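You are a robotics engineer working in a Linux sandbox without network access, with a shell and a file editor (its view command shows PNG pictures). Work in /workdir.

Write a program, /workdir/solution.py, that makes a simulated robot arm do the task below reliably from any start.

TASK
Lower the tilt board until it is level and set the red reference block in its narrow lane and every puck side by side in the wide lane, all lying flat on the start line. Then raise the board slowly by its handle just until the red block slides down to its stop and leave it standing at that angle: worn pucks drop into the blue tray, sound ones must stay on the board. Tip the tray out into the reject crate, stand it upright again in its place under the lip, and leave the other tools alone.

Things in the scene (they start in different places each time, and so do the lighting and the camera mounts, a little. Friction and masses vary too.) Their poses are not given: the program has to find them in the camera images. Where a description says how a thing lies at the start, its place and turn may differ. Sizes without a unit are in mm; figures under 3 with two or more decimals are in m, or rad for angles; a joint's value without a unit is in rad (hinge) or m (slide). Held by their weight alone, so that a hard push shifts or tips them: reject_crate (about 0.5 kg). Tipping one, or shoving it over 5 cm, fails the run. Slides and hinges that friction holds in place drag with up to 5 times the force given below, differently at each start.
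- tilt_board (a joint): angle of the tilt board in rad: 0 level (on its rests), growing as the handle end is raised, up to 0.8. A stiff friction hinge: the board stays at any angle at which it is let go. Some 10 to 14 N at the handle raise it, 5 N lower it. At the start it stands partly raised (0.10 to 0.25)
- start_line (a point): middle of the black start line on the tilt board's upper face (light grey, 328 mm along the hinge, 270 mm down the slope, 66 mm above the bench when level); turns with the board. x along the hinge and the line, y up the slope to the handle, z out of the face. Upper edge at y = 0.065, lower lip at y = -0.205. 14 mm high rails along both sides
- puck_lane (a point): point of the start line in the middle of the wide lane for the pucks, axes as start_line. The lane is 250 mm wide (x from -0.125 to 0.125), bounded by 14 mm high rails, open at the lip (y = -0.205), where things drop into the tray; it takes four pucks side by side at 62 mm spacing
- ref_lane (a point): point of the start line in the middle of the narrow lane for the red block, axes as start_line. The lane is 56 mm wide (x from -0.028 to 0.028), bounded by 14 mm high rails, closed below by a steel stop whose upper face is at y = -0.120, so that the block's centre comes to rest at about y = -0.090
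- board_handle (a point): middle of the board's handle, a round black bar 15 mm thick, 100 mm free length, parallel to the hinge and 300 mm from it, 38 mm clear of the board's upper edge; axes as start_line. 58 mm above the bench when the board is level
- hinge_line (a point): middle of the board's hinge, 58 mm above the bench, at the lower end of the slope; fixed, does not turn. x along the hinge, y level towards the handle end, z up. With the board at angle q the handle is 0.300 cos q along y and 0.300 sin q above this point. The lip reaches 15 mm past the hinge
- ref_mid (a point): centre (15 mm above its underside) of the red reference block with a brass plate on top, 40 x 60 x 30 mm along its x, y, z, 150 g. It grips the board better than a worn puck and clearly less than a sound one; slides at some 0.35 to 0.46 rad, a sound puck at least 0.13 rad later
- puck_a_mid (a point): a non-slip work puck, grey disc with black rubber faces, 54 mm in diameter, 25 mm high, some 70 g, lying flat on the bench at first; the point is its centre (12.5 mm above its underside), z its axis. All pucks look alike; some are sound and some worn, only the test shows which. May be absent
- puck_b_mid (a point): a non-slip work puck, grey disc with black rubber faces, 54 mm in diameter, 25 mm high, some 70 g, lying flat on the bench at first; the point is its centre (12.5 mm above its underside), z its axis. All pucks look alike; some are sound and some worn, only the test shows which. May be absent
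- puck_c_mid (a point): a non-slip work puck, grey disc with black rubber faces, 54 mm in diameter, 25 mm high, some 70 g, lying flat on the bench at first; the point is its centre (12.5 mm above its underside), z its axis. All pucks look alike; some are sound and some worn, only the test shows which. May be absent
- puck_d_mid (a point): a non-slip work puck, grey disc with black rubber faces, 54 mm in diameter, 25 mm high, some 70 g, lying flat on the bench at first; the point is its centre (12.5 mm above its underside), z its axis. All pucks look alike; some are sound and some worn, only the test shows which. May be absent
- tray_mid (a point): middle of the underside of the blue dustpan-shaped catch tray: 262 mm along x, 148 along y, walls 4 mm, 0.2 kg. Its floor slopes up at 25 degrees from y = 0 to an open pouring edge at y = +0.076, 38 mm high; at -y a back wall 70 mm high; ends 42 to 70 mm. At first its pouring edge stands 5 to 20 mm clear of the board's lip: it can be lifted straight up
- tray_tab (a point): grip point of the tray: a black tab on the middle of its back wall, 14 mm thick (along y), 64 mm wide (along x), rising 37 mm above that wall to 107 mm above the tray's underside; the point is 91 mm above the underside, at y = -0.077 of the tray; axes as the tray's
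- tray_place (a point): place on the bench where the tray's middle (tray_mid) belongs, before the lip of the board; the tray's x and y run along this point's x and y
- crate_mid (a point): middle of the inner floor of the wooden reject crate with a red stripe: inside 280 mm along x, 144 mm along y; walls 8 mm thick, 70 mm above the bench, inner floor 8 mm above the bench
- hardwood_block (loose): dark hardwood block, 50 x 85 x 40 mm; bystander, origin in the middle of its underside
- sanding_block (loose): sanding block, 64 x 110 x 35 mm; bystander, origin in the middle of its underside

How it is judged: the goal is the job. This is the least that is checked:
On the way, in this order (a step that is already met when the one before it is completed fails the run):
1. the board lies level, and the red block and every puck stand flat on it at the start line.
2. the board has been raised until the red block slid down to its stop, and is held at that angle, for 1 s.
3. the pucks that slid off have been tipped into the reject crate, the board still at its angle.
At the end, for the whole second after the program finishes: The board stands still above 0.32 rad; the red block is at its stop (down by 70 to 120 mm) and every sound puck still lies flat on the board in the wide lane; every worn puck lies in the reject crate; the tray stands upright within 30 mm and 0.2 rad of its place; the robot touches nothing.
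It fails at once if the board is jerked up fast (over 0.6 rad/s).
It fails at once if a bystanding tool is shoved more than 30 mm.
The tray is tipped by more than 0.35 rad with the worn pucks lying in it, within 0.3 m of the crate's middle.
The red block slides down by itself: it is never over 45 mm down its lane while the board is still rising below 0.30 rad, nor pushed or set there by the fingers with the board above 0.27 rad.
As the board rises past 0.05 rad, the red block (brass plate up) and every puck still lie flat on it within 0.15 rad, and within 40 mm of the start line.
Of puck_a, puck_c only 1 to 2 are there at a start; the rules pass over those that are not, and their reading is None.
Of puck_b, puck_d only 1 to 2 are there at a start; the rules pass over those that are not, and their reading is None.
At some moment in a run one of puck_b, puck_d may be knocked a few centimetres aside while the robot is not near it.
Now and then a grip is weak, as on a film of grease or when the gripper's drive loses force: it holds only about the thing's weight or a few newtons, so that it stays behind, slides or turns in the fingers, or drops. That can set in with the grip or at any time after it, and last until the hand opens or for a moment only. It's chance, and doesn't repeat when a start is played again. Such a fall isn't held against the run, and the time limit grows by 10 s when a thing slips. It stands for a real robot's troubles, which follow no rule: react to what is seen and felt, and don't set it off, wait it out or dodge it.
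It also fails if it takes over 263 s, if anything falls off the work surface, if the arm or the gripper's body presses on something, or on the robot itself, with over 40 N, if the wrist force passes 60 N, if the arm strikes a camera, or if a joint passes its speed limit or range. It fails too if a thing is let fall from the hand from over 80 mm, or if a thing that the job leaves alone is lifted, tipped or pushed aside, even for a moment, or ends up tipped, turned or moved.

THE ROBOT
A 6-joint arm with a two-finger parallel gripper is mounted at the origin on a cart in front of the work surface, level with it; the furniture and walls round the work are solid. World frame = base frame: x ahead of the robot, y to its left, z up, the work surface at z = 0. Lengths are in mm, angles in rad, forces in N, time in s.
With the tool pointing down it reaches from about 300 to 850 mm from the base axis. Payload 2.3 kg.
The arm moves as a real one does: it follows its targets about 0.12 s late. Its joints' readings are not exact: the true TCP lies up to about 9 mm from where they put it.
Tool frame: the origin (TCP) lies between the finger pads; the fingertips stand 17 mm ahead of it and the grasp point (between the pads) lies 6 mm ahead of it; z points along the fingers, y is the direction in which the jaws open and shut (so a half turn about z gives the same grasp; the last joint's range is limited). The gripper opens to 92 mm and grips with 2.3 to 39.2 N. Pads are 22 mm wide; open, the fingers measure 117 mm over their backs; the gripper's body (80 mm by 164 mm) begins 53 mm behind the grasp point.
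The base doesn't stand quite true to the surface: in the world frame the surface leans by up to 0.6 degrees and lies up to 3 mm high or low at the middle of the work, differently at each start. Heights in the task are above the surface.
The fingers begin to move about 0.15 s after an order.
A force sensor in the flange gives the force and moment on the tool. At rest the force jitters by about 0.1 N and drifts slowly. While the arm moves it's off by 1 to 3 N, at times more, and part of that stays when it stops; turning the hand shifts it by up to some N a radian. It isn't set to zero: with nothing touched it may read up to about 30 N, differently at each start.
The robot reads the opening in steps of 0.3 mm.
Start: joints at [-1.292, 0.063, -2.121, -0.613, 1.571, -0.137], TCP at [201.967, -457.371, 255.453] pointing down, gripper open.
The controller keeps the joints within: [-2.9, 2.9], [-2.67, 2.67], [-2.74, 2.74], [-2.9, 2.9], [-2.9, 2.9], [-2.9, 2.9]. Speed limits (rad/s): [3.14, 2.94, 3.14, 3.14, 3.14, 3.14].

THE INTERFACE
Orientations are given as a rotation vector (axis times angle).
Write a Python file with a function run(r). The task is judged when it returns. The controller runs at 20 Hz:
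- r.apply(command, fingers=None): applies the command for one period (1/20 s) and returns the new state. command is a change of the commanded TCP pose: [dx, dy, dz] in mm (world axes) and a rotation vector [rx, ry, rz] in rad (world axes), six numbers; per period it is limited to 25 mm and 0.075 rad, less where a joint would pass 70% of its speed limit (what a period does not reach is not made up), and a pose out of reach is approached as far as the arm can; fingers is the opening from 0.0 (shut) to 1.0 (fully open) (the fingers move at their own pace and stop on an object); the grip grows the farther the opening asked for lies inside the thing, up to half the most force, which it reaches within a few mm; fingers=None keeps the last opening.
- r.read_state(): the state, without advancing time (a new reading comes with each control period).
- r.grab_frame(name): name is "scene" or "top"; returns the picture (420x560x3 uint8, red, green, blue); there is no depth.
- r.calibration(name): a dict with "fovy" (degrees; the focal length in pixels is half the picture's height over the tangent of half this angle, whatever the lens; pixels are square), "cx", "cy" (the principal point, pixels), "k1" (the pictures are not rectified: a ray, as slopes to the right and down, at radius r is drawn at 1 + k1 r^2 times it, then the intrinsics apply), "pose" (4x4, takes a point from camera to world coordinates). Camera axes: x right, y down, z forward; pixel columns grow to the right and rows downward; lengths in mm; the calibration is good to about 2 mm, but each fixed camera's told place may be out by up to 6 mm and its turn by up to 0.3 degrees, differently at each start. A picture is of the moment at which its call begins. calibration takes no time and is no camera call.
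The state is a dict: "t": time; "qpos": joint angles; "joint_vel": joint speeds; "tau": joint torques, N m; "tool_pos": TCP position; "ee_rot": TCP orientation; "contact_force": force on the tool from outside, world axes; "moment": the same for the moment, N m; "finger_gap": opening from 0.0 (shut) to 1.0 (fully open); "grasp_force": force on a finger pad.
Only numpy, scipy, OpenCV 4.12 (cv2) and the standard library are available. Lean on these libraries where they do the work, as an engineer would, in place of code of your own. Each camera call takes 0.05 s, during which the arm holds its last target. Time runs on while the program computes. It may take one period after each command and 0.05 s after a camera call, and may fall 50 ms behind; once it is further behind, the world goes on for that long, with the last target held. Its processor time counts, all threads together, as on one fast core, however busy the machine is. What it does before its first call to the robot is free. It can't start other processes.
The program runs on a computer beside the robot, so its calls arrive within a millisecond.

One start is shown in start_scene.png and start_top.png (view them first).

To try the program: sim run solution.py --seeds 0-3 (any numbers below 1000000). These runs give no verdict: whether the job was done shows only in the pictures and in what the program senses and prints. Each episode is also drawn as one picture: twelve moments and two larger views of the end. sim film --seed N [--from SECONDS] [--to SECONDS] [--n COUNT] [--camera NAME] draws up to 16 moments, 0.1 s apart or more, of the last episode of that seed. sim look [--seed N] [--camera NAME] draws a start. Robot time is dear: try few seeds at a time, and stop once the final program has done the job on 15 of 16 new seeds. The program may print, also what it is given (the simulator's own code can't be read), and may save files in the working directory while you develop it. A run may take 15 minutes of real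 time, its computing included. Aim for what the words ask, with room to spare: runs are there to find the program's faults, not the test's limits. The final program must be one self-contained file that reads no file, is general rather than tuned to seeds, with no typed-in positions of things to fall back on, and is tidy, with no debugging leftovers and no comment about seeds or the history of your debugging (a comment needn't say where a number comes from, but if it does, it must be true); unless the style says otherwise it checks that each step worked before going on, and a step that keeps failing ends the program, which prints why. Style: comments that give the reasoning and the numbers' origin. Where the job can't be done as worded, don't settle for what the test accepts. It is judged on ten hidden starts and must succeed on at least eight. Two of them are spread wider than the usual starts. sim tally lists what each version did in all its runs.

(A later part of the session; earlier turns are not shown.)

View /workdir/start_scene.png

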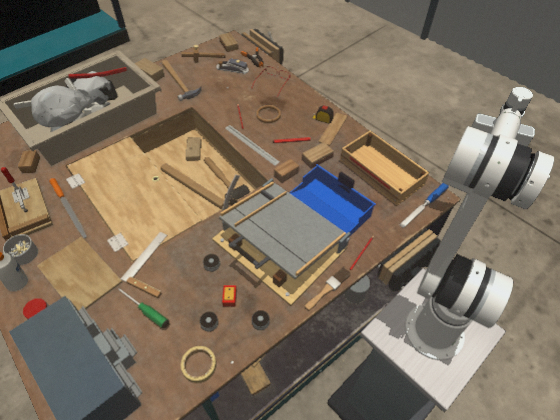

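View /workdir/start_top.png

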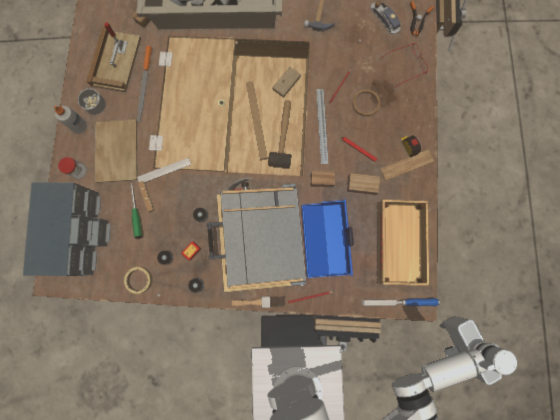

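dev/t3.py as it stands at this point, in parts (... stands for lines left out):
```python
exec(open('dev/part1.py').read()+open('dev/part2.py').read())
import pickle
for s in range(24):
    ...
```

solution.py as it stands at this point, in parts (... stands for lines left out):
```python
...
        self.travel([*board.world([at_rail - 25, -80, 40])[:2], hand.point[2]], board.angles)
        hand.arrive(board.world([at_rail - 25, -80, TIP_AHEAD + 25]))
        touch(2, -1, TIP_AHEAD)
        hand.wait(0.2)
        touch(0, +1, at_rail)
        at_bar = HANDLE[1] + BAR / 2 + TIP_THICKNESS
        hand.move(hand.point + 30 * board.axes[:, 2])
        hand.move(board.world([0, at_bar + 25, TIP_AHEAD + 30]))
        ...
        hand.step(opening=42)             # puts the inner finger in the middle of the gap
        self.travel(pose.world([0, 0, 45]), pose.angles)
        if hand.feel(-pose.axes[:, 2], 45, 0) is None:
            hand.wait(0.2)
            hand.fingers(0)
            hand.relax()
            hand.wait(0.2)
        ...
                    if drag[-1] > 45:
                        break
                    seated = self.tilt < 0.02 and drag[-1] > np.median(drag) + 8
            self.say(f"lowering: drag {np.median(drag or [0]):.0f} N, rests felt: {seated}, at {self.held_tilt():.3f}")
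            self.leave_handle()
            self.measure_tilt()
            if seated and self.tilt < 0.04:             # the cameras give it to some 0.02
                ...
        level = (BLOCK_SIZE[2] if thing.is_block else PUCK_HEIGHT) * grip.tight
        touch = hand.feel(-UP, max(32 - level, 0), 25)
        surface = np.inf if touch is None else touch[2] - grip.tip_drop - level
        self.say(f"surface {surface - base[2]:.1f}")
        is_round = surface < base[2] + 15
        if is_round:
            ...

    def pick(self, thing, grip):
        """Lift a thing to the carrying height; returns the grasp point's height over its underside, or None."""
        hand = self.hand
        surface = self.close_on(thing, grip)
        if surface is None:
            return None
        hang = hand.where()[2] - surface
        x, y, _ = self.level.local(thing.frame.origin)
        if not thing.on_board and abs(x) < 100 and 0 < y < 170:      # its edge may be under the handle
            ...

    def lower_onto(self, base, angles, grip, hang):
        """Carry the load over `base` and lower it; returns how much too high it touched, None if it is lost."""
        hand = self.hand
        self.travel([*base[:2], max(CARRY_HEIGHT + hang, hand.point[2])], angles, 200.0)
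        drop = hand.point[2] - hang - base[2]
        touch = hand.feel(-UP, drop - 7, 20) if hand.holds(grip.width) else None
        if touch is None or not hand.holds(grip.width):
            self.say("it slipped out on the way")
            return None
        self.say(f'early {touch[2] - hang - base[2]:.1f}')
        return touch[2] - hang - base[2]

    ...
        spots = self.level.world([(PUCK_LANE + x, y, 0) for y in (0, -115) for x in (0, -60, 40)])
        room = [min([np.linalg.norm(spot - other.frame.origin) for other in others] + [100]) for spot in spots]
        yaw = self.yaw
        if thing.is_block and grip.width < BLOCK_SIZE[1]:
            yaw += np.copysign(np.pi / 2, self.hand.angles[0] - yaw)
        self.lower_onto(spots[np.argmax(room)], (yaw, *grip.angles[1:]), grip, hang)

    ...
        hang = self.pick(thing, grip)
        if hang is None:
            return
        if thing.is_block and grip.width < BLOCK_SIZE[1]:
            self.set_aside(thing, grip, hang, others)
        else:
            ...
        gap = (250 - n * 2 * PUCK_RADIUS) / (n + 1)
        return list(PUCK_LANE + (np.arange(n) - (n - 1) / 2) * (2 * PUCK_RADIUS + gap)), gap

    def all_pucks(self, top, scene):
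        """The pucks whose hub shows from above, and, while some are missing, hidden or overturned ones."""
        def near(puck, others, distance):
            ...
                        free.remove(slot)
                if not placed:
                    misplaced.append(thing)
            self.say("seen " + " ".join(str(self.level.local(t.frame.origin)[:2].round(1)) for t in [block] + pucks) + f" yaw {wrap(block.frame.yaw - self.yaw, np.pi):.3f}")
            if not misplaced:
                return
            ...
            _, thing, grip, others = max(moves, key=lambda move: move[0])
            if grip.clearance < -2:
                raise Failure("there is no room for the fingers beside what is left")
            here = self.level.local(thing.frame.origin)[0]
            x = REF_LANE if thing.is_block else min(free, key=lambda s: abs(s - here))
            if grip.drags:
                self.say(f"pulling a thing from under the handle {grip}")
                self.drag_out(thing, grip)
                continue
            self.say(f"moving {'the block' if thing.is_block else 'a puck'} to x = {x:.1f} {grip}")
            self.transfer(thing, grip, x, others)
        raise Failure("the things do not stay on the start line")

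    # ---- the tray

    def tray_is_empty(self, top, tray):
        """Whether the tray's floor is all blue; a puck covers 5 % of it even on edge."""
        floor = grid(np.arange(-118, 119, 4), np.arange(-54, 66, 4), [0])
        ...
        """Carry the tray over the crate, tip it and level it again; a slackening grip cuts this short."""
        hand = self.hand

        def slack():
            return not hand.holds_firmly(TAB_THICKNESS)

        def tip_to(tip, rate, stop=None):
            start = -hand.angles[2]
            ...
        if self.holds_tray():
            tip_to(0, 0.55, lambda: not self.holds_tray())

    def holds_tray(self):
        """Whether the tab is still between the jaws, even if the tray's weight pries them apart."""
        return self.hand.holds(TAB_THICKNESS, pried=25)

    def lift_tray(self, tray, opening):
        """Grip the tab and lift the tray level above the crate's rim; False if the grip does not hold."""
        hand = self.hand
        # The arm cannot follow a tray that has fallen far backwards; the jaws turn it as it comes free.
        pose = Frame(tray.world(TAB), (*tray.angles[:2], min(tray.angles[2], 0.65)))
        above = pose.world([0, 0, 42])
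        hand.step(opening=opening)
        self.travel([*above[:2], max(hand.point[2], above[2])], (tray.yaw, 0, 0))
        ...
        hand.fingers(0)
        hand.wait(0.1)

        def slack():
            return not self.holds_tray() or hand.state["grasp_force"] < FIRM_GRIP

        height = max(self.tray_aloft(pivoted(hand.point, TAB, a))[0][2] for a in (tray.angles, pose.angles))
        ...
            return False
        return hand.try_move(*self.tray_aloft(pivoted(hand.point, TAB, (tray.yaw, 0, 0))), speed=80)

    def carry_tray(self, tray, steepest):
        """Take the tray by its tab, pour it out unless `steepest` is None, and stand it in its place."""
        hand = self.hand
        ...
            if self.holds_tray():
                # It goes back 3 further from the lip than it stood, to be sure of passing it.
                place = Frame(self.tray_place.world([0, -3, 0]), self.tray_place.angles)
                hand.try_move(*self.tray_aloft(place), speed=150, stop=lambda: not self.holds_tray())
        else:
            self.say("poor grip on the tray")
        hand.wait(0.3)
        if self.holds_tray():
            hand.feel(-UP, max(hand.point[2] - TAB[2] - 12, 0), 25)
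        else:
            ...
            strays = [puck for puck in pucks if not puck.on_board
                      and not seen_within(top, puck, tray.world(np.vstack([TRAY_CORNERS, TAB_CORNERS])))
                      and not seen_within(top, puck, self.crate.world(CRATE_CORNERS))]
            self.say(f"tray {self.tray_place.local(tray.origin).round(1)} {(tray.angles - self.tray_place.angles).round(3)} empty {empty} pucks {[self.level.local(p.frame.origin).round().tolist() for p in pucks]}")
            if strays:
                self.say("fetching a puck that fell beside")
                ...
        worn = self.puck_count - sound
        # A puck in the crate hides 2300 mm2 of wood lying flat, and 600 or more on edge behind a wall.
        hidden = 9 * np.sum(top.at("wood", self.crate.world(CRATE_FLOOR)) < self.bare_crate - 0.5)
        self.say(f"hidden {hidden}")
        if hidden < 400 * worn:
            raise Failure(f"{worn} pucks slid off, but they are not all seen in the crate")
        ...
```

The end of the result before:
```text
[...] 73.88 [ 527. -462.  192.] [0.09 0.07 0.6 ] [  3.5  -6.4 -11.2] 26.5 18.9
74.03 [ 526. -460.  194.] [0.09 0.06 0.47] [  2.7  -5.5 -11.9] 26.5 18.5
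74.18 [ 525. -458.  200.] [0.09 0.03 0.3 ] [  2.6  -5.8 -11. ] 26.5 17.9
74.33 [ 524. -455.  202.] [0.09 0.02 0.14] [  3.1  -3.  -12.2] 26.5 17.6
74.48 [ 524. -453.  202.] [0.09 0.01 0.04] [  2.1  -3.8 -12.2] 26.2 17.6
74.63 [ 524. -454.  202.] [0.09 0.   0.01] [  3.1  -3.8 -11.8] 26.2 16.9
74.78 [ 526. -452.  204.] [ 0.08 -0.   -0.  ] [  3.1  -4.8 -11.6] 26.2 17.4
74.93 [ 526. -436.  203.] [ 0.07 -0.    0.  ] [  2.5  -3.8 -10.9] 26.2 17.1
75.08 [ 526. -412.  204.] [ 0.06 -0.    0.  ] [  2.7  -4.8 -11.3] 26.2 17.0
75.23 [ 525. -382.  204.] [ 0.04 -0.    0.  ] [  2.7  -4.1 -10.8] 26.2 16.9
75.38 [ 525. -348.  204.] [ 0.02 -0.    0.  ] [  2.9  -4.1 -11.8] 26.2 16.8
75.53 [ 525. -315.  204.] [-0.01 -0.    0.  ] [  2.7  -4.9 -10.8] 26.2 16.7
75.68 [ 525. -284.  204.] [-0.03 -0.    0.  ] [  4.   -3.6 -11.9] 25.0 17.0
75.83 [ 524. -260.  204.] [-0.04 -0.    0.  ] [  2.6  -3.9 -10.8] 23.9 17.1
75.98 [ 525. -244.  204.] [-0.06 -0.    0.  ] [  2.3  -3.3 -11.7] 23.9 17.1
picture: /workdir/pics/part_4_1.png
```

```bash
cd /workdir; python3 - <<'E'
import pickle,numpy as np,glob
from scipy.spatial.transform import Rotation as R
np.set_printoptions(precision=1,suppress=True,linewidth=200)
runs={s:pickle.load(open(f'data/run{s}.pkl','rb'))[0] for s in (0,5,18,20,21,22,23,100,101,7)}
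def cols(L):
    q=np.array([s['qpos'] for s in L]);p=np.array([s['tool_pos'] for s in L]);z=R.from_rotvec([s['ee_rot'] for s in L]).apply([0,0,1])
    a=q[:,0];rad=np.c_[np.cos(a),np.sin(a),0*a];tan=np.c_[-np.sin(a),np.cos(a),0*a];up=0*rad+[0,0,1]
    d=lambda t:np.sin(t)[:,None]*rad+np.cos(t)[:,None]*up
    t2=q[:,1];t3=t2-q[:,2];t4=t3+q[:,3]
    return np.stack([up,d(t2),d(t3),tan,d(t4),z],-1),p,q
A,p,_=cols(sum(runs.values(),[]));x=np.linalg.lstsq(A.reshape(-1,6),p.ravel(),rcond=None)[0];print(x,np.abs(A@x-p).max())
for s,L in runs.items():
    A,p,q=cols(L);j4=A[...,:4]@x[:4];k=j4[:,2].argmin()
    t=np.array([l['t'] for l in L]);g=np.array([l['finger_gap']*92 for l in L]);v=np.diff(p[:,2])/np.diff(t)
    m=(g[1:]>12)&(g[1:]<15)&(p[1:,1]>100)&(np.array([l['grasp_force'] for l in L])[1:]>10)
    print(s,'lowest joint 4',j4[k],'t',round(t[k]),'max up rate on handle %.2f rad/s'%(v[m].max()/300))
E
```

```text
[277.  366.8 319.2  68.3 211.  203.8] 1.0231815394945443e-12
0 lowest joint 4 [ 372.7 -134.   193.8] t 135 max up rate on handle 0.10 rad/s
5 lowest joint 4 [ 377.9 -157.9  183.2] t 159 max up rate on handle 0.09 rad/s
18 lowest joint 4 [244.1 294.3 162.1] t 35 max up rate on handle 0.10 rad/s
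20 lowest joint 4 [191.  236.8 161.7] t 33 max up rate on handle 0.10 rad/s
21 lowest joint 4 [ 388.8 -198.2  179.1] t 125 max up rate on handle 0.09 rad/s
22 lowest joint 4 [305.6 374.4 187.8] t 56 max up rate on handle 0.01 rad/s
23 lowest joint 4 [ 455.5 -210.7  143.2] t 123 max up rate on handle 0.10 rad/s
100 lowest joint 4 [191.  244.9 226.1] t 82 max up rate on handle 0.09 rad/s
101 lowest joint 4 [279.5 243.3 209.9] t 33 max up rate on handle 0.09 rad/s
7 lowest joint 4 [ 441.1 -238.2  192.1] t 74 max up rate on handle 0.02 rad/s
```

```bash
cd /workdir; python3 - <<'E'
import re
s=open('dev/part2.py').read()
for pat in ('self.say("seen "','self.say(f"surface',"self.say(f'early",'self.say(f"tray {','self.say(f"hidden'):
    s,n=re.subn(r'(?m)^ *'+re.escape(pat)+r'.*\n','',s);assert n==1,pat
s=s.replace(''' to x = {x:.1f} {grip}")''',''' to the start line")''').replace('''self.say(f"pulling a thing from under the handle {grip}")''','''self.say("pulling a thing from under the handle")''')
s=s.replace('''            self.say(f"lowering: drag {np.median(drag or [0]):.0f} N, rests felt: {seated}, at {self.held_tilt():.3f}")
''','''            self.say(f"board lowered against {np.median(drag):.0f} N" if seated else "the rests were not felt")
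''')
s=s.replace('''            hand.wait(0.2)
            hand.fingers(0)
            hand.relax()''','''            for opening in np.arange(42, 8, -2):          # slowly, or the first finger would knock the board up
                hand.step(opening=opening)
            hand.fingers(0)
            hand.relax()''')
s=s.replace('''        # The arm cannot follow a tray that has fallen far backwards; the jaws turn it as it comes free.
        pose = Frame(tray.world(TAB), (*tray.angles[:2], min(tray.angles[2], 0.65)))
''','''        if tray.angles[2] > 0.6:          # the tab then lies on the crate's wall, and the jaws would take both
            raise Failure("the tray has fallen over backwards and its tab cannot be gripped")
        pose = Frame(tray.world(TAB), tray.angles)
''')
a=s.index("\n        def slack():\n            return not self.holds_tray() or");b=s.index("    def carry_tray")
s=s[:a]+'''        height = self.tray_aloft(tray)[0][2]
        if self.tray_grip_slack() or not hand.try_move([*hand.point[:2], height], speed=80, stop=self.tray_grip_slack):
            return False
        return hand.try_move(*self.tray_aloft(pivoted(hand.point, TAB, (tray.yaw, 0, 0))), speed=80)

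'''+s[b:]
a=s.index("    def holds_tray");b=s.index("    def lift_tray");blk=s[a:b];s=s[:a]+s[b:]
s=s.replace("    def tray_is_empty",blk+'''    def tray_grip_slack(self):
        return not self.hand.holds_firmly(TAB_THICKNESS)

    def tray_is_empty''')
s=s.replace('''        hand = self.hand

        def slack():
            return not hand.holds_firmly(TAB_THICKNESS)
''','''        hand, slack = self.hand, self.tray_grip_slack
''')
s=s.replace("[25, -55]","[60, -55]")
s=s.replace('''                hand.try_move(*self.tray_aloft(place), speed=150, stop=lambda: not self.holds_tray())
        else:
            self.say("poor grip on the tray")
        hand.wait(0.3)
''','''                if hand.try_move(*self.tray_aloft(place), speed=150, stop=lambda: not self.holds_tray()):
                    hand.arrive(*self.tray_aloft(place))
        else:
            self.say("poor grip on the tray")
            hand.wait(0.3)
''')
s=s.replace('''            here = self.level.local(thing.frame.origin)[0]
            x = REF_LANE if thing.is_block else min(free, key=lambda s: abs(s - here))
''','''            x = REF_LANE if thing.is_block else self.open_slot(thing, free, others)
''').replace('''    def all_pucks(''','''    def open_slot(self, puck, slots, others):
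        """The slot nearest the puck that nothing else lies in, or None."""
        here = self.level.local(puck.frame.origin)[0]
        slots = [x for x in slots if all(
            np.linalg.norm(self.level.world([x, 0, 0]) - other.frame.origin) > 2 * PUCK_RADIUS for other in others)]
        return min(slots, key=lambda x: abs(x - here), default=None)

    def all_pucks(''').replace('''        if thing.is_block and grip.width < BLOCK_SIZE[1]:
            self.set_aside(thing''','''        if x is None or thing.is_block and grip.width < BLOCK_SIZE[1]:
            self.set_aside(thing''')
open('dev/part2.py','w').write(s)
E
cat dev/part1.py dev/part2.py > solution.py; sed -n '/^# -* the arm/,$p' solution.py | head -420
```

```bash
cd /workdir; sed -n '/^# -* the arm/,$p' solution.py | tail -n +421; awk 'length>120{print FILENAME": "FNR": "length}' solution.py
```

```text
# ---------------------------------------------------------------- the arm

MAX_OPENING = 92.0
GRASP_AHEAD, TIP_AHEAD = 6.0, 11.0        # TCP to grasp point, and grasp point to fingertips
PAD_HALF_WIDTH, FINGER_THICKNESS = 11.0, 12.5
TIP_THICKNESS = 9.0                       # fingers taper: found by touching the handle's bar
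FIRM_GRIP = 14.0                          # a sound grip reads 19.7


class Hand:
    """Moves the grasp point, in the top camera's coordinates.

    The hand's angles are those of a Frame whose z runs up the hand and whose y is the way the
    jaws move: all zero is straight down, pitch leans it along the pads, roll across them."""

    def __init__(self, robot):
        self.robot = robot
        self.state = robot.read_state()
        self.offset = np.zeros(3)         # the arm's coordinates less the camera's
        self.unloaded = self.force        # the sensor's zero, taken anew after each move in free air
        self.flip = Rotation.from_euler("x", np.pi)
        self.adopt_reading()

    def adopt_reading(self):
        """Take the pose the arm reports for the one last commanded; true at rest in free air."""
        self.angles = (Rotation.from_rotvec(self.state["ee_rot"]) * self.flip).as_euler("ZYX")
        self.point = self.where()
        self.command = self.tool_pose(self.point, self.angles)

    def tool_pose(self, point, angles):
        turn = Rotation.from_euler("ZYX", angles)
        return point + self.offset + GRASP_AHEAD * turn.apply(UP), turn * self.flip

    def where(self):
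        return self.state["tool_pos"] - self.tool_pose(np.zeros(3), self.angles)[0]

    def correct(self, error):
        """The hand turned out to be at a place it had taken for `error` further on."""
        self.offset = self.offset + error
        self.point = self.point - error

    @property
    def force(self):
        return np.array(self.state["contact_force"])

    @property
    def load(self):
        return np.linalg.norm(self.force - self.unloaded)

    @property
    def gap(self):
        return self.state["finger_gap"] * MAX_OPENING

    def holds(self, width, pried=3.0):
        """Whether the jaws are shut on something this wide; the pads give up to 2 mm."""
        return width - 5 < self.gap < width + pried

    def holds_firmly(self, width):
        return self.holds(width) and self.state["grasp_force"] > FIRM_GRIP

    def step(self, point=None, angles=None, opening=None):
        self.point = self.point if point is None else np.array(point, float)
        self.angles = self.angles if angles is None else np.array(angles, float)
        position, turn = self.tool_pose(self.point, self.angles)
        change = np.r_[position - self.command[0], (turn * self.command[1].inv()).as_rotvec()]
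        self.command = position, turn
        self.state = self.robot.apply(change, None if opening is None else opening / MAX_OPENING)

    def wait(self, seconds):
        for _ in range(round(seconds / DT)):
            self.step()

    def fingers(self, opening):
        """Open or shut the jaws and wait until they stand still."""
        self.step(opening=opening)
        self.wait(0.25)
        for _ in range(20):
            before = self.gap
            self.wait(0.1)
            if abs(self.gap - before) < 0.4:
                return

    def relax(self):
        """Stop pushing: ask for the place where the hand has been held up."""
        self.step(self.where())

    def follow(self, path, seconds, stop=None):
        """Run along path(0..1), easing in and out. False if stop() or a bump cut it short."""
        count = max(int(np.ceil(seconds / DT)), 2)
        limit = max(20, self.load + 12)   # free moves read up to some 6; a move may begin in contact
        for i in range(1, count + 1):
            self.step(*path((1 - np.cos(np.pi * i / count)) / 2))
            if self.load > limit:
                self.relax()
                return False
            if stop and stop():
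                return False
        return True

    def try_move(self, point, angles=None, speed=260.0, stop=None):
        """A straight move. The mean speeds keep the peaks inside the controller's limits per period."""
        start, turn = self.point, self.angles
        shift = np.asarray(point) - start
        spin = np.zeros(3) if angles is None else np.asarray(angles) - turn
        distance = np.linalg.norm(shift)
        seconds = max(np.hypot(distance / speed, np.linalg.norm(spin) / 0.8), np.sqrt(distance / 200))
        return self.follow(lambda u: (start + u * shift, turn + u * spin), seconds, stop)

    def move(self, point, angles=None, speed=260.0):
        if not self.try_move(point, angles, speed):
            raise Failure(f"the hand ran into something at {self.where().round()}")

    def rise_to(self, height):
        if self.point[2] < height:
            self.move([*self.point[:2], height])

    def arrive(self, point, angles=None, speed=260.0):
        """Move and settle. What the controller clipped on the way is lost, so check and make it up."""
        angles = self.angles if angles is None else angles
        for _ in range(3):
            self.move(point, angles, speed)
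            self.wait(0.35)
            turn_error = (Rotation.from_rotvec(self.state["ee_rot"]) * self.command[1].inv()).magnitude()
            if np.linalg.norm(self.where() - point) < 4 and turn_error < 0.03:
                self.unloaded = self.force
                return
            self.wait(0.3)
            self.adopt_reading()
            self.angles[0] = angles[0] + wrap(self.angles[0] - angles[0])
        raise Failure(f"the arm cannot reach {np.round(point)}")

    def feel(self, direction, quick, slow):
        """Advance `quick` mm at 30 mm/s, then `slow` mm at 10, until something is touched.

        Returns the place of the touch, or None. The threshold of 6 N is well over the
        sensor's 1 to 3 N of error in motion; the slow touch ends at 10 to 20 N."""
        start, unloaded, done = self.point, self.force, 0.0
        while done < quick + slow:
            done += (30 if done < quick else 10) * DT
            self.step(start + done * direction)
            if (unloaded - self.force) @ direction > 6:
                touch = self.where()
                self.step(touch - 0.5 * direction)
                return touch
        return None


# ---------------------------------------------------------------- choosing a grip

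LEAN = -0.3     # leaning along the pads moves the gripper's body 16 mm and more off the quadrant
FLAT_LEAN = -0.8  # enough for the fingers to pass under the handle, with the body still off the bench
DRAG = 65.0     # from right under the handle to where a grip from above has room
TIP_GAP = 4.0   # fingertips above the surface while gripping
HIGH_GAP = 12.0  # the same where the gripper's body must stay over the handle


@dataclass
class Grip:
    angles: tuple
    width: float
    tight: bool = False                   # jaws opened less, fingertips not lowered to the surface
    shift: float = 0.0                    # off centre, along the pads
    cost: float = 0.0                     # in mm of clearance that it is worth giving up to avoid this grip
    clearance: float = 0.0

    @property
    def opening(self):
        return self.width + (13 if self.tight else 20)      # after the touches the error is 1 to 3 mm

    @property
    def tip_drop(self):
        """How far the fingertips' lowest corner lies below the grasp point."""
        return TIP_AHEAD * np.cos(self.angles[1]) + PAD_HALF_WIDTH * abs(np.sin(self.angles[1]))

    @property
    def merit(self):
        return min(self.clearance, 12) - self.cost

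    @property
    def drags(self):
        """Whether the fingers slide in from the side, only to pull the thing into the open."""
        return self.angles[1] == FLAT_LEAN

    @property
    def forward(self):
        return np.array([np.cos(self.angles[0]), np.sin(self.angles[0]), 0.0])

    def lowest(self, base):
        """The grasp point's lowest place when gripping a thing that stands at `base`."""
        return base + self.shift * self.forward + (self.tip_drop + HIGH_GAP * self.tight) * UP


def box_distance(points, low, high):
    outside = np.maximum(np.array(low) - points, points - np.array(high))
    return np.linalg.norm(np.maximum(outside, 0), axis=1) + np.minimum(outside.max(1), 0)


def fixed_obstacles(board, with_plate):
    """The board's parts as (frame, low corner, high corner); sizes not in the task are from the pictures."""
    level = board_frame(*board.world(HINGE)[:2], board.yaw, 0.0)
    boxes = [(board, (x - half, -195, 0), (x + half, 60, RAIL_HEIGHT))
             for x, half in ((-160, 4), (MID_RAIL, 3), (160, 4))]
    boxes += [(board, (100, -132, 0), (156, -120, 16)),                        # stop
              (board, (-62, UPPER_EDGE, -17), (62, 120, 1)),                   # handle
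              (level, (QUADRANT_X, -80, -66), (200, 45, 190)),                 # quadrant
              (level, (-182, -205, -66), (182, 84, -54))]                      # base
    if with_plate:
        boxes.append((board, (-HALF_BOARD, LIP, -66), (HALF_BOARD, UPPER_EDGE, 0)))
    return boxes


def clearance(points, boxes, things):
    gaps = [box_distance(frame.local(points), low, high).min() for frame, low, high in boxes]
    for thing in things:
        p = thing.frame.local(points)
        if thing.is_block:
            gaps.append(box_distance(p, BLOCK_CORNERS.min(0), BLOCK_CORNERS.max(0)).min())
        else:
            radial = np.c_[np.hypot(p[:, 0], p[:, 1]), p[:, 2]]
            gaps.append(box_distance(radial, (-PUCK_RADIUS, 0), (PUCK_RADIUS, PUCK_HEIGHT)).min())
    return min(gaps)


def usable_yaws(yaws, point):
    """These yaws, unwound to suit the last joint, without those that are near its limit of 2.9."""
    middle = np.arctan2(point[1], point[0]) - 0.13      # its zero, from the start pose
    return [middle + wrap(yaw - middle) for yaw in yaws if abs(wrap(yaw - middle)) < 2.65]


def choose_grip(thing, others, boxes, top, best_yaw, drag_yaw=None):
    """The grip with most room for the fingers and the body, other things equal near best_yaw.

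    With a drag_yaw, the fingers may as a last resort slide in from the side, heading about that way."""
    base = thing.frame.origin
    if thing.is_block:
        # Only a leaning grip on its ends fits the narrow lane; a grip on its sides costs a regrip.
        yaws = thing.frame.yaw + np.array([0, np.pi])
        grips = [Grip((yaw, LEAN, 0), BLOCK_SIZE[1], tight) for yaw in usable_yaws(yaws, base) for tight in (False, True)]
        grips += [Grip((yaw, lean, 0), BLOCK_SIZE[0], tight, shift, 6 + abs(shift) / 10)
                  for yaw in usable_yaws(yaws + np.pi / 2, base) for lean in (0, LEAN)
                  for tight in (False, True) for shift in (0, -15, 15)]
    else:
        grips = [Grip((yaw, lean, 0), 2 * PUCK_RADIUS, tight, cost=3 * abs(lean))
                 for yaw in usable_yaws(best_yaw + np.arange(24) * np.pi / 12, base)
                 for lean in (0, LEAN) for tight in (False, True)]
    if drag_yaw is not None:
        if thing.is_block:
            ways = zip(thing.frame.yaw + np.arange(2) * np.pi / 2, BLOCK_SIZE[[1, 0]])
        else:
            ways = [(drag_yaw + turn, 2 * PUCK_RADIUS) for turn in (-0.6, -0.3, 0, 0.3, 0.6)]
        grips += [Grip((drag_yaw + wrap(yaw - drag_yaw, np.pi), FLAT_LEAN, 0), width, cost=15)
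                  for yaw, width in ways if abs(wrap(yaw - drag_yaw, np.pi)) < 0.8]
    body = grid(np.linspace(-40, 40, 9), np.linspace(-82, 82, 17), [53, 90, 150])
    for grip in grips:
        across = grip.opening / 2 + np.array([0, FINGER_THICKNESS / 2, FINGER_THICKNESS])
        fingers = grid([-PAD_HALF_WIDTH, 0, PAD_HALF_WIDTH], np.r_[-across, across], np.arange(-TIP_AHEAD, 54, 8))
        points = Frame(grip.lowest(base), grip.angles).world(np.vstack([fingers, body]))
        way_in = -DRAG * grip.forward if grip.drags else 50 * UP
        grip.clearance = clearance(np.vstack([points + part * way_in for part in (0, 0.3, 0.6, 1)]), boxes, others)
        grip.cost += 3 * grip.tight + 0.7 * abs(grip.angles[0] - best_yaw)
        if not thing.on_board:
            # The tools that lie about are not modelled: keep the fingertips over bare bench.
            reach = grip.opening / 2 + np.array([4, 12, 20])
            under_tips = grid(grip.shift + np.array([-14, 0, 14]), np.r_[-reach, reach], [8])
            grip.cost += 10 * top.clutter(Frame(base, (grip.angles[0], 0, 0)).world(under_tips)).mean()
    # A grip that touches anything comes after all that do not.
    return max(grips, key=lambda grip: (min(grip.clearance, 3), grip.merit))


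# ---------------------------------------------------------------- the job

TRAVEL_HEIGHT = 190.0                     # of the empty hand: over the tray's tab and the starting board
CARRY_HEIGHT = 106.0                      # of a load's underside: 15 over the pucks on the board
BAR, TAB_THICKNESS = 15.0, 14.0
TRIES = 4


class Job:
    def __init__(self, robot):
        self.robot = robot
        self.cameras = {name: Camera(robot.calibration(name)) for name in ("top", "scene")}
        top, scene = self.picture("top"), self.picture("scene")
        self.hinge, self.tilt = find_board(top, scene)
        self.yaw = self.hinge[2]
        self.level = board_frame(*self.hinge, 0.0)
        self.crate = find_crate(top, self.yaw)
        self.bare_crate = top.at("wood", self.crate.world(CRATE_FLOOR))
        self.poured = False
        self.tray_place = find_upright_tray(top, self.yaw)
        self.first_picture, self.first_pucks = top, find_pucks(top, self.board)
        self.puck_count = len(self.first_pucks)
        self.hand = Hand(robot)
        self.rest = self.hand.point, self.hand.angles     # from here the arm hides nothing from either camera
        self.say(f"board at {self.tilt:.2f} rad, {self.puck_count} pucks")

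    @property
    def board(self):
        return board_frame(*self.hinge, self.tilt)

    def say(self, text):
        print(f"{self.robot.read_state()['t']:6.1f} s  {text}")

    def picture(self, name):
        return Picture(self.cameras[name], self.robot.grab_frame(name))

    def travel(self, point, angles, speed=260.0):
        """Rise, then cross to `point`. Near the quadrant the hand only moves sideways, without turning."""
        def clear_of_quadrant(p):
            x, y, z = self.level.local(p)
            return self.level.world([30, y, z]) if x > 70 and -150 < y < 100 else None

        point = np.array(point)
        self.hand.rise_to(point[2])
        leave, enter = clear_of_quadrant(self.hand.point), clear_of_quadrant(point)
        if leave is not None:
            self.hand.move(leave, speed=speed)
        # A long straight way may pass so near the base that the elbow folds up: go round.
        start, way = self.hand.point, point - self.hand.point
        part = -(start[:2] @ way[:2]) / max(way[:2] @ way[:2], 1.0)
        nearest = (start + part * way)[:2]
        if 0 < part < 1 and np.linalg.norm(nearest) < 350:
            self.hand.move([*nearest * 430 / np.linalg.norm(nearest), max(start[2], point[2])],
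                           self.hand.angles + part * (angles - self.hand.angles), speed)
        if enter is not None:
            self.hand.move(enter, angles, speed)
        self.hand.arrive(point, angles, speed)

    def look_at_board(self):
        """A top picture, with the arm drawn back past the lip."""
        height = max(TRAVEL_HEIGHT, self.board.world(HANDLE)[2] + 50)
        self.travel([*self.level.world([-90, -260, 0])[:2], height], (self.yaw, 0, 0))
        return self.picture("top")

    def look_at_all(self):
        point, angles = self.rest
        self.travel([*point[:2], max(point[2], self.board.world(HANDLE)[2] + 50)], angles)
        return self.picture("top"), self.picture("scene")

    def measure_tilt(self):
        self.tilt = max(find_tilt((self.look_at_board(), self.picture("scene")), self.hinge), 0.0)

    # ---- arm and camera

    def feel_for_board(self):
        """Touch the face, the middle rail and the handle with shut fingers: one touch for each axis.

        Each approach starts 25 short of the place seen, for the arm's 9 and the camera's 13 of error."""
        hand, board = self.hand, self.board

        def touch(axis, sign, expected):
            direction = sign * board.axes[:, axis]
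            place = hand.feel(direction, 0, 50)
            if place is None:
                raise Failure("the board is not where the camera shows it")
            hand.correct((board.local(place)[axis] - expected) * board.axes[:, axis])
            hand.move(hand.point - 4 * direction)

        at_rail = MID_RAIL - 3 - PAD_HALF_WIDTH
        hand.step(opening=0)
        self.travel([*board.world([at_rail - 25, -80, 40])[:2], hand.point[2]], board.angles)
        hand.arrive(board.world([at_rail - 25, -80, TIP_AHEAD + 25]))
        touch(2, -1, TIP_AHEAD)
        hand.wait(0.2)
        touch(0, +1, at_rail)
        at_bar = HANDLE[1] + BAR / 2 + TIP_THICKNESS
        hand.move(hand.point + 30 * board.axes[:, 2])
        hand.move(board.world([0, at_bar + 25, TIP_AHEAD + 30]))
        hand.arrive(board.world([0, at_bar + 25, HANDLE[2] + 2]))
        touch(1, -1, at_bar)
        hand.move(hand.point + 40 * board.axes[:, 2])
        self.say(f"arm less camera: {hand.offset.round(1)} mm")

    # ---- the handle

    def grip_handle(self, slant):
        """Grip the bar with the hand slanted outwards from the board's normal."""
        hand, board = self.hand, self.board
        pose = Frame(board.world(HANDLE), (self.yaw, 0, self.tilt - slant))
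        hand.step(opening=42)             # puts the inner finger in the middle of the gap
        self.travel(pose.world([0, 0, 45]), pose.angles)
        if hand.feel(-pose.axes[:, 2], 45, 0) is None:
            for opening in np.arange(42, 8, -2):          # slowly, or the first finger would knock the board up
                hand.step(opening=opening)
            hand.fingers(0)
            hand.relax()
            hand.wait(0.2)
        return hand.holds(BAR)

    def leave_handle(self):
        self.hand.relax()
        self.hand.fingers(42)
        self.hand.move(Frame(self.hand.point, self.hand.angles).world([0, 0, 50]))

    def swing(self, change):
        """Turn hand and board about the hinge for one period; returns the push along the board's normal.

        The hand gives way to sideways force, which would only use up the pads' friction."""
        hand, before = self.hand, self.board
        force = (hand.force - hand.unloaded) @ before.axes
        give = 0.012 * (force - np.clip(force, -3, 3)) * [1, 1, 0]
        self.tilt += change
        hand.step(self.board.world(before.local(hand.point) + give), hand.angles + [0, 0, change])
        return force[2]

    def held_tilt(self):
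        _, y, z = self.level.local(self.hand.where()) - HINGE
        return np.arctan2(z, y)

    def lower_board(self):
        for _ in range(TRIES):
            seated, drag = False, []
            if self.grip_handle(0.0):
                # Down at 0.08 rad/s until the rests push back harder than the hinge did.
                while self.tilt > -0.08 and self.hand.holds(BAR) and not seated:
                    drag.append(self.swing(-0.004))
                    if drag[-1] > 45:
                        break
                    seated = self.tilt < 0.02 and drag[-1] > np.median(drag) + 8
            self.say(f"board lowered against {np.median(drag):.0f} N" if seated else "the rests were not felt")
            self.leave_handle()
```

```text
            self.measure_tilt()
            if seated and self.tilt < 0.04:             # the cameras give it to some 0.02
                self.tilt = 0.0
                return
        raise Failure("the board does not go down to its rests")

    def block_position(self, top):
        """The block's place along its lane, from the red bands at the ends of its plate; None if unseen."""
        ys = np.arange(-150.0, 80.0)
        lane = grid(REF_LANE + np.arange(-6, 7, 3), ys, [BLOCK_SIZE[2]]).reshape(len(ys), -1, 3)
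        red = top.at("red", self.board.world(lane)).mean(1)
        along = np.abs(np.arange(-28, 29))
        band, plate = along > 23, along < 22
        match = np.convolve(red, band / band.sum() - 2 * plate / plate.sum(), "valid")
        return ys[28 + match.argmax()] if match.max() > 0.3 else None

    def raise_until_slide(self):
        """Raise the held board until the block is at its stop; False if the bar slips away first."""
        hand, last, pull = self.hand, None, 0.0
        while self.tilt < 0.7:
            if not hand.holds(BAR):
                return False
            if pull > 48:
                raise Failure("the hinge is too stiff to raise within the wrist's limit")
            if self.tilt < 0.30:          # the block holds until some 0.35
                pull = -self.swing(0.004)
                continue
            position = self.block_position(self.picture("top"))
            if position is None:
                raise Failure("the red block is not to be seen in its lane")
            if position < BLOCK_AT_STOP + 20:
                self.say(f"block at its stop, board at {self.held_tilt():.3f} rad, pull {pull:.0f} N")
                return True
            # Creep on at 0.02 rad/s, and stand still for as long as the block is on its way.
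            sliding, last = last is not None and position < last - 2, position
            for _ in range(4):
                pull = -self.swing(0.0 if sliding else 0.00125)
        raise Failure("the red block does not slide")

    def still_in_line(self):
        """A last look from the handle: whether no puck in view has been knocked off the start line."""
        return all(puck.on_board and abs(self.level.local(puck.frame.origin)[1]) < 15
                   for puck in find_pucks(self.picture("top"), self.level))

    def raise_board(self):
        reloaded = False
        for _ in range(TRIES + 1):
            # Slanted, the outer finger lies under the bar and bears part of the pull without friction.
            held = self.grip_handle(0.6)
            if self.tilt == 0 and not reloaded and not self.still_in_line():
                self.say("a puck has been knocked off the line")
                self.leave_handle()
                self.load_board()
                reloaded = True
            elif held and self.raise_until_slide():
                self.hand.wait(2.0)       # lets the worn pucks run off
                self.leave_handle()
                return
            else:
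                self.say("the handle slipped")
                self.leave_handle()
                self.measure_tilt()
        raise Failure("the handle keeps slipping")

    # ---- pucks and block

    def close_on(self, thing, grip):
        """Bring the fingers round a thing and shut them; returns the height of what it stands on, or None."""
        hand, base = self.hand, thing.frame.origin
        lowest = grip.lowest(base)
        entry = lowest - DRAG * grip.forward * grip.drags
        hand.step(opening=0 if grip.tight else grip.opening)
        self.travel([*entry[:2], max(hand.point[2], 150)], (grip.angles[0], max(grip.angles[1], LEAN), 0))
        hand.arrive([*entry[:2], base[2] + grip.tip_drop + 42], grip.angles)
        # Heights are only known to some 7, so the fingertips feel for them: open, for the surface,
        # which also shows that they went down beside the thing; in a tight place shut, for its top.
        level = (BLOCK_SIZE[2] if thing.is_block else PUCK_HEIGHT) * grip.tight
        touch = hand.feel(-UP, max(32 - level, 0), 25)
        surface = np.inf if touch is None else touch[2] - grip.tip_drop - level
        is_round = surface < base[2] + 15
        if is_round:
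            hand.move([*entry[:2], touch[2] + TIP_GAP])
            if grip.tight:
                hand.fingers(grip.opening)
                is_round = hand.feel(-UP, level + TIP_GAP - HIGH_GAP, 0) is None
            elif grip.drags:
                is_round = hand.feel(grip.forward, DRAG, 0) is None
        if not is_round:
            self.say("the fingers did not get round it")
            return None
        hand.fingers(0)
        hand.wait(0.1)
        if not hand.holds_firmly(grip.width):
            self.say(f"poor grip: {hand.gap:.0f} mm, {hand.state['grasp_force']:.0f} N")
            hand.fingers(grip.opening)
            return None
        return surface

    def drag_out(self, thing, grip):
        """Pull a thing from under the handle, and leave it on the bench."""
        entry = grip.lowest(thing.frame.origin) - DRAG * grip.forward
        self.close_on(thing, grip)
        self.hand.move([*entry[:2], self.hand.point[2] + 2], speed=60)
        self.hand.fingers(grip.opening)

    def pick(self, thing, grip):
        """Lift a thing to the carrying height; returns the grasp point's height over its underside, or None."""
        hand = self.hand
        surface = self.close_on(thing, grip)
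        if surface is None:
            return None
        hang = hand.where()[2] - surface
        x, y, _ = self.level.local(thing.frame.origin)
        if not thing.on_board and abs(x) < 100 and 0 < y < 170:      # its edge may be under the handle
            hand.move(hand.point + self.level.axes @ [0, 12, 12])
        if hand.try_move([*hand.point[:2], CARRY_HEIGHT + hang], stop=lambda: not hand.holds_firmly(grip.width)):
            return hang
        self.say("the grip slackened on lifting")
        if hand.holds(grip.width):
            hand.wait(0.2)
            hand.feel(-UP, max(hand.point[2] - hang - surface - 4, 0), 10)
        hand.fingers(grip.opening)
        return None

    def lower_onto(self, base, angles, grip, hang):
        """Carry the load over `base` and lower it; returns how much too high it touched, None if it is lost."""
        hand = self.hand
        self.travel([*base[:2], max(CARRY_HEIGHT + hang, hand.point[2])], angles, 200.0)
        drop = hand.point[2] - hang - base[2]
        touch = hand.feel(-UP, drop - 7, 20) if hand.holds(grip.width) else None
        if touch is None or not hand.holds(grip.width):
            self.say("it slipped out on the way")
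            return None
        return touch[2] - hang - base[2]

    def set_aside(self, thing, grip, hang, others):
        """Put the load on a free part of the board, where it can be gripped afresh."""
        spots = self.level.world([(PUCK_LANE + x, y, 0) for y in (0, -115) for x in (0, -60, 40)])
        room = [min([np.linalg.norm(spot - other.frame.origin) for other in others] + [100]) for spot in spots]
        yaw = self.yaw
        if thing.is_block and grip.width < BLOCK_SIZE[1]:
            yaw += np.copysign(np.pi / 2, self.hand.angles[0] - yaw)
        self.lower_onto(spots[np.argmax(room)], (yaw, *grip.angles[1:]), grip, hang)

    def transfer(self, thing, grip, x, others):
        """Move a thing to the start line at x, with the jaws along the slope, clear of its neighbours."""
        hang = self.pick(thing, grip)
        if hang is None:
            return
        if x is None or thing.is_block and grip.width < BLOCK_SIZE[1]:
            self.set_aside(thing, grip, hang, others)
        else:
            early = self.lower_onto(self.level.world([x, 0, 0]), (self.yaw, *grip.angles[1:]), grip, hang)
            if early is not None and early > RAIL_HEIGHT / 2:
                self.say(f"it touched {early:.0f} mm too high: on a rail, or shifted in the fingers")
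                self.set_aside(thing, grip, hang, others)
        self.hand.fingers(grip.opening)

    def puck_slots(self):
        """Places across the wide lane that leave like gaps between the pucks and to the rails."""
        n = self.puck_count
        gap = (250 - n * 2 * PUCK_RADIUS) / (n + 1)
        return list(PUCK_LANE + (np.arange(n) - (n - 1) / 2) * (2 * PUCK_RADIUS + gap)), gap

    def open_slot(self, puck, slots, others):
        """The slot nearest the puck that nothing else lies in, or None."""
        here = self.level.local(puck.frame.origin)[0]
        slots = [x for x in slots if all(
            np.linalg.norm(self.level.world([x, 0, 0]) - other.frame.origin) > 2 * PUCK_RADIUS for other in others)]
        return min(slots, key=lambda x: abs(x - here), default=None)

    def all_pucks(self, top, scene):
        """The pucks whose hub shows from above, and, while some are missing, hidden or overturned ones."""
        def near(puck, others, distance):
            return any(np.linalg.norm(puck.frame.origin - other.frame.origin) < distance for other in others)

        pucks = find_pucks(top, self.board)
        for puck in find_pucks(scene, self.board) + find_pucks(top, self.board, with_hub=False):
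            # These are less sure: it must be black from above, and not something that always was.
            is_new = blackness(self.first_picture, puck) < 0.3 or near(puck, self.first_pucks, 54)
            if len(pucks) < self.puck_count and is_new and blackness(top, puck) > 0.6 and not near(puck, pucks, 45):
                pucks.append(puck)
        return pucks

    def survey(self):
        """Look for the block and all the pucks; if that fails, again from where the arm casts other shadows."""
        top = self.look_at_board()
        block, pucks = find_block(top, self.level), find_pucks(top, self.level)
        for _ in range(TRIES):
            if block and len(pucks) == self.puck_count:
                return top, block, pucks
            top, scene = self.look_at_all()
            block, pucks = find_block(top, self.level) or find_block(scene, self.level), self.all_pucks(top, scene)
            self.puck_count = max(self.puck_count, len(pucks))
        raise Failure(f"{len(pucks)} of {self.puck_count} pucks are seen lying flat, "
                      f"the red block {'is' if block else 'is not'} seen plate up")

    def load_board(self):
        """Move one misplaced thing at a time, looking afresh each time, until all are on the line."""
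        for _ in range(self.puck_count + 9):
            top, block, pucks = self.survey()
            free, gap = self.puck_slots()
            misplaced = []
            for thing in [block] + pucks:
                x, y, _ = self.level.local(thing.frame.origin)
                on_line = thing.on_board and abs(y) < 8
                if thing.is_block:
                    # The lane leaves 8 a side, and a turn swings the corners out by 30 a radian.
                    placed = on_line and abs(x - REF_LANE) + 30 * abs(wrap(thing.frame.yaw - self.yaw, np.pi)) < 8
                else:
                    slot = min(free, key=lambda s: abs(s - x))
                    placed = on_line and abs(x - slot) < 0.6 * gap
                    if placed:
                        free.remove(slot)
                if not placed:
                    misplaced.append(thing)
            if not misplaced:
                return
            moves = []
            for thing in misplaced:
                others = [other for other in [block] + pucks if other is not thing]
                grip = choose_grip(thing, others, fixed_obstacles(self.level, not thing.on_board), top, self.yaw,
                                   None if thing.on_board else self.yaw - np.pi / 2)
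                # First what can be gripped safely; of that, what is in the way on the board, then the block.
                moves.append(((min(grip.clearance, 6), thing.on_board, thing.is_block, grip.merit), thing, grip, others))
            _, thing, grip, others = max(moves, key=lambda move: move[0])
            if grip.clearance < -2:
                raise Failure("there is no room for the fingers beside what is left")
            x = REF_LANE if thing.is_block else self.open_slot(thing, free, others)
            if grip.drags:
                self.say("pulling a thing from under the handle")
                self.drag_out(thing, grip)
                continue
            self.say(f"moving {'the block' if thing.is_block else 'a puck'} to the start line")
            self.transfer(thing, grip, x, others)
        raise Failure("the things do not stay on the start line")

    # ---- the tray

    def holds_tray(self):
        """Whether the tab is still between the jaws, even if the tray's weight pries them apart."""
        return self.hand.holds(TAB_THICKNESS, pried=25)

    def tray_grip_slack(self):
        return not self.hand.holds_firmly(TAB_THICKNESS)

    def tray_is_empty(self, top, tray):
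        """Whether the tray's floor is all blue; a puck covers 5 % of it even on edge."""
        floor = grid(np.arange(-118, 119, 4), np.arange(-54, 66, 4), [0])
        floor[:, 2] = 4 + np.maximum(floor[:, 1], 0) * np.tan(TRAY_SLOPE)
        return np.mean(top.at("blue", tray.world(floor)) < 0.5) < 0.02

    def tray_aloft(self, tray, room=30.0):
        """The hand's pose for this pose of the tray, raised until its lowest corner has room over the crate."""
        lift = CRATE_HEIGHT + room - tray.world(TRAY_CORNERS)[:, 2].min()
        return tray.world(TAB) + lift * UP, tray.angles

    def tray_over_crate(self, tip):
        """The hand's pose with the tray tipped this far.

        Pucks tumble forwards as they fall and need the crate's whole width to come down flat.
        So by the time that the ramp is level, the edge is low and close to the crate's far wall."""
        edge = self.crate.world([0, np.interp(tip, [0, TRAY_SLOPE], [60, -55]), 0])
        return self.tray_aloft(pivoted(edge, POUR_EDGE, (self.crate.yaw, 0, -tip)),
                               np.interp(tip, [0, TRAY_SLOPE], [30, 15]))

    def pour(self, steepest):
        """Carry the tray over the crate, tip it and level it again; a slackening grip cuts this short."""
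        hand, slack = self.hand, self.tray_grip_slack

        def tip_to(tip, rate, stop=None):
            start = -hand.angles[2]
            return hand.follow(lambda u: self.tray_over_crate(start + u * (tip - start)), abs(tip - start) / rate, stop)

        if not hand.try_move(*self.tray_over_crate(0), speed=150, stop=slack):
            self.say("the grip on the tray slackened")
            return
        # The wrist's moment showed pucks leaving with the ramp 0.15 past level: go slowly there,
        # so that they do not fly.
        if tip_to(TRAY_SLOPE, 0.3, slack) and tip_to(TRAY_SLOPE + 0.27, 0.09, slack) \
                and tip_to(steepest, 0.45, slack):
            hand.wait(0.6)
            self.poured = True
        else:
            self.say("the grip on the tray slackened")
        if self.holds_tray():
            tip_to(0, 0.55, lambda: not self.holds_tray())

    def lift_tray(self, tray, opening):
        """Grip the tab and lift the tray level above the crate's rim; False if the grip does not hold."""
        hand = self.hand
        if tray.angles[2] > 0.6:          # the tab then lies on the crate's wall, and the jaws would take both
            raise Failure("the tray has fallen over backwards and its tab cannot be gripped")
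        pose = Frame(tray.world(TAB), tray.angles)
        above = pose.world([0, 0, 42])
        hand.step(opening=opening)
        self.travel([*above[:2], max(hand.point[2], above[2])], (tray.yaw, 0, 0))
        hand.arrive(above, pose.angles)
        hand.feel(-pose.axes[:, 2], 45, 0)
        hand.wait(0.2)
        hand.fingers(0)
        hand.wait(0.1)
        height = self.tray_aloft(tray)[0][2]
        if self.tray_grip_slack() or not hand.try_move([*hand.point[:2], height], speed=80, stop=self.tray_grip_slack):
            return False
        return hand.try_move(*self.tray_aloft(pivoted(hand.point, TAB, (tray.yaw, 0, 0))), speed=80)

    def carry_tray(self, tray, steepest):
        """Take the tray by its tab, pour it out unless `steepest` is None, and stand it in its place."""
        hand = self.hand
        opening = 44 if tray.axes[2, 2] > 0.99 else 70    # askew, its pose is less well known
        if self.lift_tray(tray, opening):
            if steepest:
                self.pour(steepest)
            if self.holds_tray():
                # It goes back 3 further from the lip than it stood, to be sure of passing it.
                place = Frame(self.tray_place.world([0, -3, 0]), self.tray_place.angles)
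                if hand.try_move(*self.tray_aloft(place), speed=150, stop=lambda: not self.holds_tray()):
                    hand.arrive(*self.tray_aloft(place))
        else:
            self.say("poor grip on the tray")
            hand.wait(0.3)
        if self.holds_tray():
            hand.feel(-UP, max(hand.point[2] - TAB[2] - 12, 0), 25)
        else:
            self.say("the tray slipped out")
        hand.fingers(opening)
        hand.move(Frame(hand.point, hand.angles).world([0, 0, 45]))

    def fetch_stray(self, puck, others, tray, top, base):
        """Bring a worn puck that has fallen beside tray or crate to `base` in one of them."""
        boxes = fixed_obstacles(self.board, True) + [
            (tray, TRAY_CORNERS.min(0), TRAY_CORNERS.max(0)), (tray, TAB_CORNERS.min(0), TAB_CORNERS.max(0)),
            (self.crate, CRATE_CORNERS.min(0), CRATE_CORNERS.max(0))]
        along = self.yaw - np.pi / 2      # jaws along the tray and the crate
        grip = choose_grip(puck, others, boxes, top, along)
        if grip.clearance < -2:
            raise Failure("a worn puck has fallen where the fingers cannot get at it")
        hang = self.pick(puck, grip)
        if hang is not None:
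            self.hand.rise_to(TAB[2] + 40 + hang)
            self.lower_onto(base, (along, *grip.angles[1:]), grip, hang)
            self.hand.fingers(grip.opening)

    def clear_away(self):
        """Get the pucks that slid off into the crate and the tray back in its place."""
        for _ in range(TRIES + 3):
            top, scene = self.look_at_all()
            tray, pucks = find_tray(top, scene, self.yaw), self.all_pucks(top, scene)
            crate, quality = fit_standing(top, "wood", CRATE_CORNERS, (*self.crate.origin[:2], self.crate.yaw))
            if quality > 0.4:             # a falling tray may have shifted it; one lying on it spoils the fit
                self.crate = crate
            empty = self.tray_is_empty(top, tray)
            in_place = np.linalg.norm(tray.origin - self.tray_place.origin) < 14 and \
                np.abs(tray.angles - self.tray_place.angles).max() < 0.09
            strays = [puck for puck in pucks if not puck.on_board
                      and not seen_within(top, puck, tray.world(np.vstack([TRAY_CORNERS, TAB_CORNERS])))
                      and not seen_within(top, puck, self.crate.world(CRATE_CORNERS))]
            if strays:
                self.say("fetching a puck that fell beside")
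                base = tray.world([0, 5, 6]) if in_place and not self.poured else self.crate.world([0, 0, 8])
                self.fetch_stray(strays[0], [p for p in pucks if p is not strays[0]], tray, top, base)
            elif empty and in_place:
                return top, scene, pucks
            else:
                # Tipped by 0.95 the ramp falls more steeply than the board did; a second go is steeper still.
                self.carry_tray(tray, None if empty else 1.25 if self.poured else 0.95)
        raise Failure("the tray does not come empty and back to its place")

    def check_result(self, top, scene, pucks):
        self.tilt = find_tilt((top, scene), self.hinge)
        position = self.block_position(top)
        if self.tilt < 0.32 or position is None or position > BLOCK_AT_STOP + 15:
            raise Failure("the board does not stand at its angle with the block at the stop")
        sound = sum(puck.on_board for puck in pucks)
        worn = self.puck_count - sound
        # A puck in the crate hides 2300 mm2 of wood lying flat, and 600 or more on edge behind a wall.
        hidden = 9 * np.sum(top.at("wood", self.crate.world(CRATE_FLOOR)) < self.bare_crate - 0.5)
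        if hidden < 400 * worn:
            raise Failure(f"{worn} pucks slid off, but they are not all seen in the crate")
        self.say(f"done: board at {self.tilt:.2f} rad, {sound} sound on it, {worn} worn in the crate")


def run(r):
    try:
        job = Job(r)
        job.feel_for_board()
        job.lower_board()
        job.load_board()
        job.raise_board()
        job.check_result(*job.clear_away())
    except Failure as failure:
        print("Stopped:", failure)
solution.py: 663: 122
solution.py: 1070: 121
```

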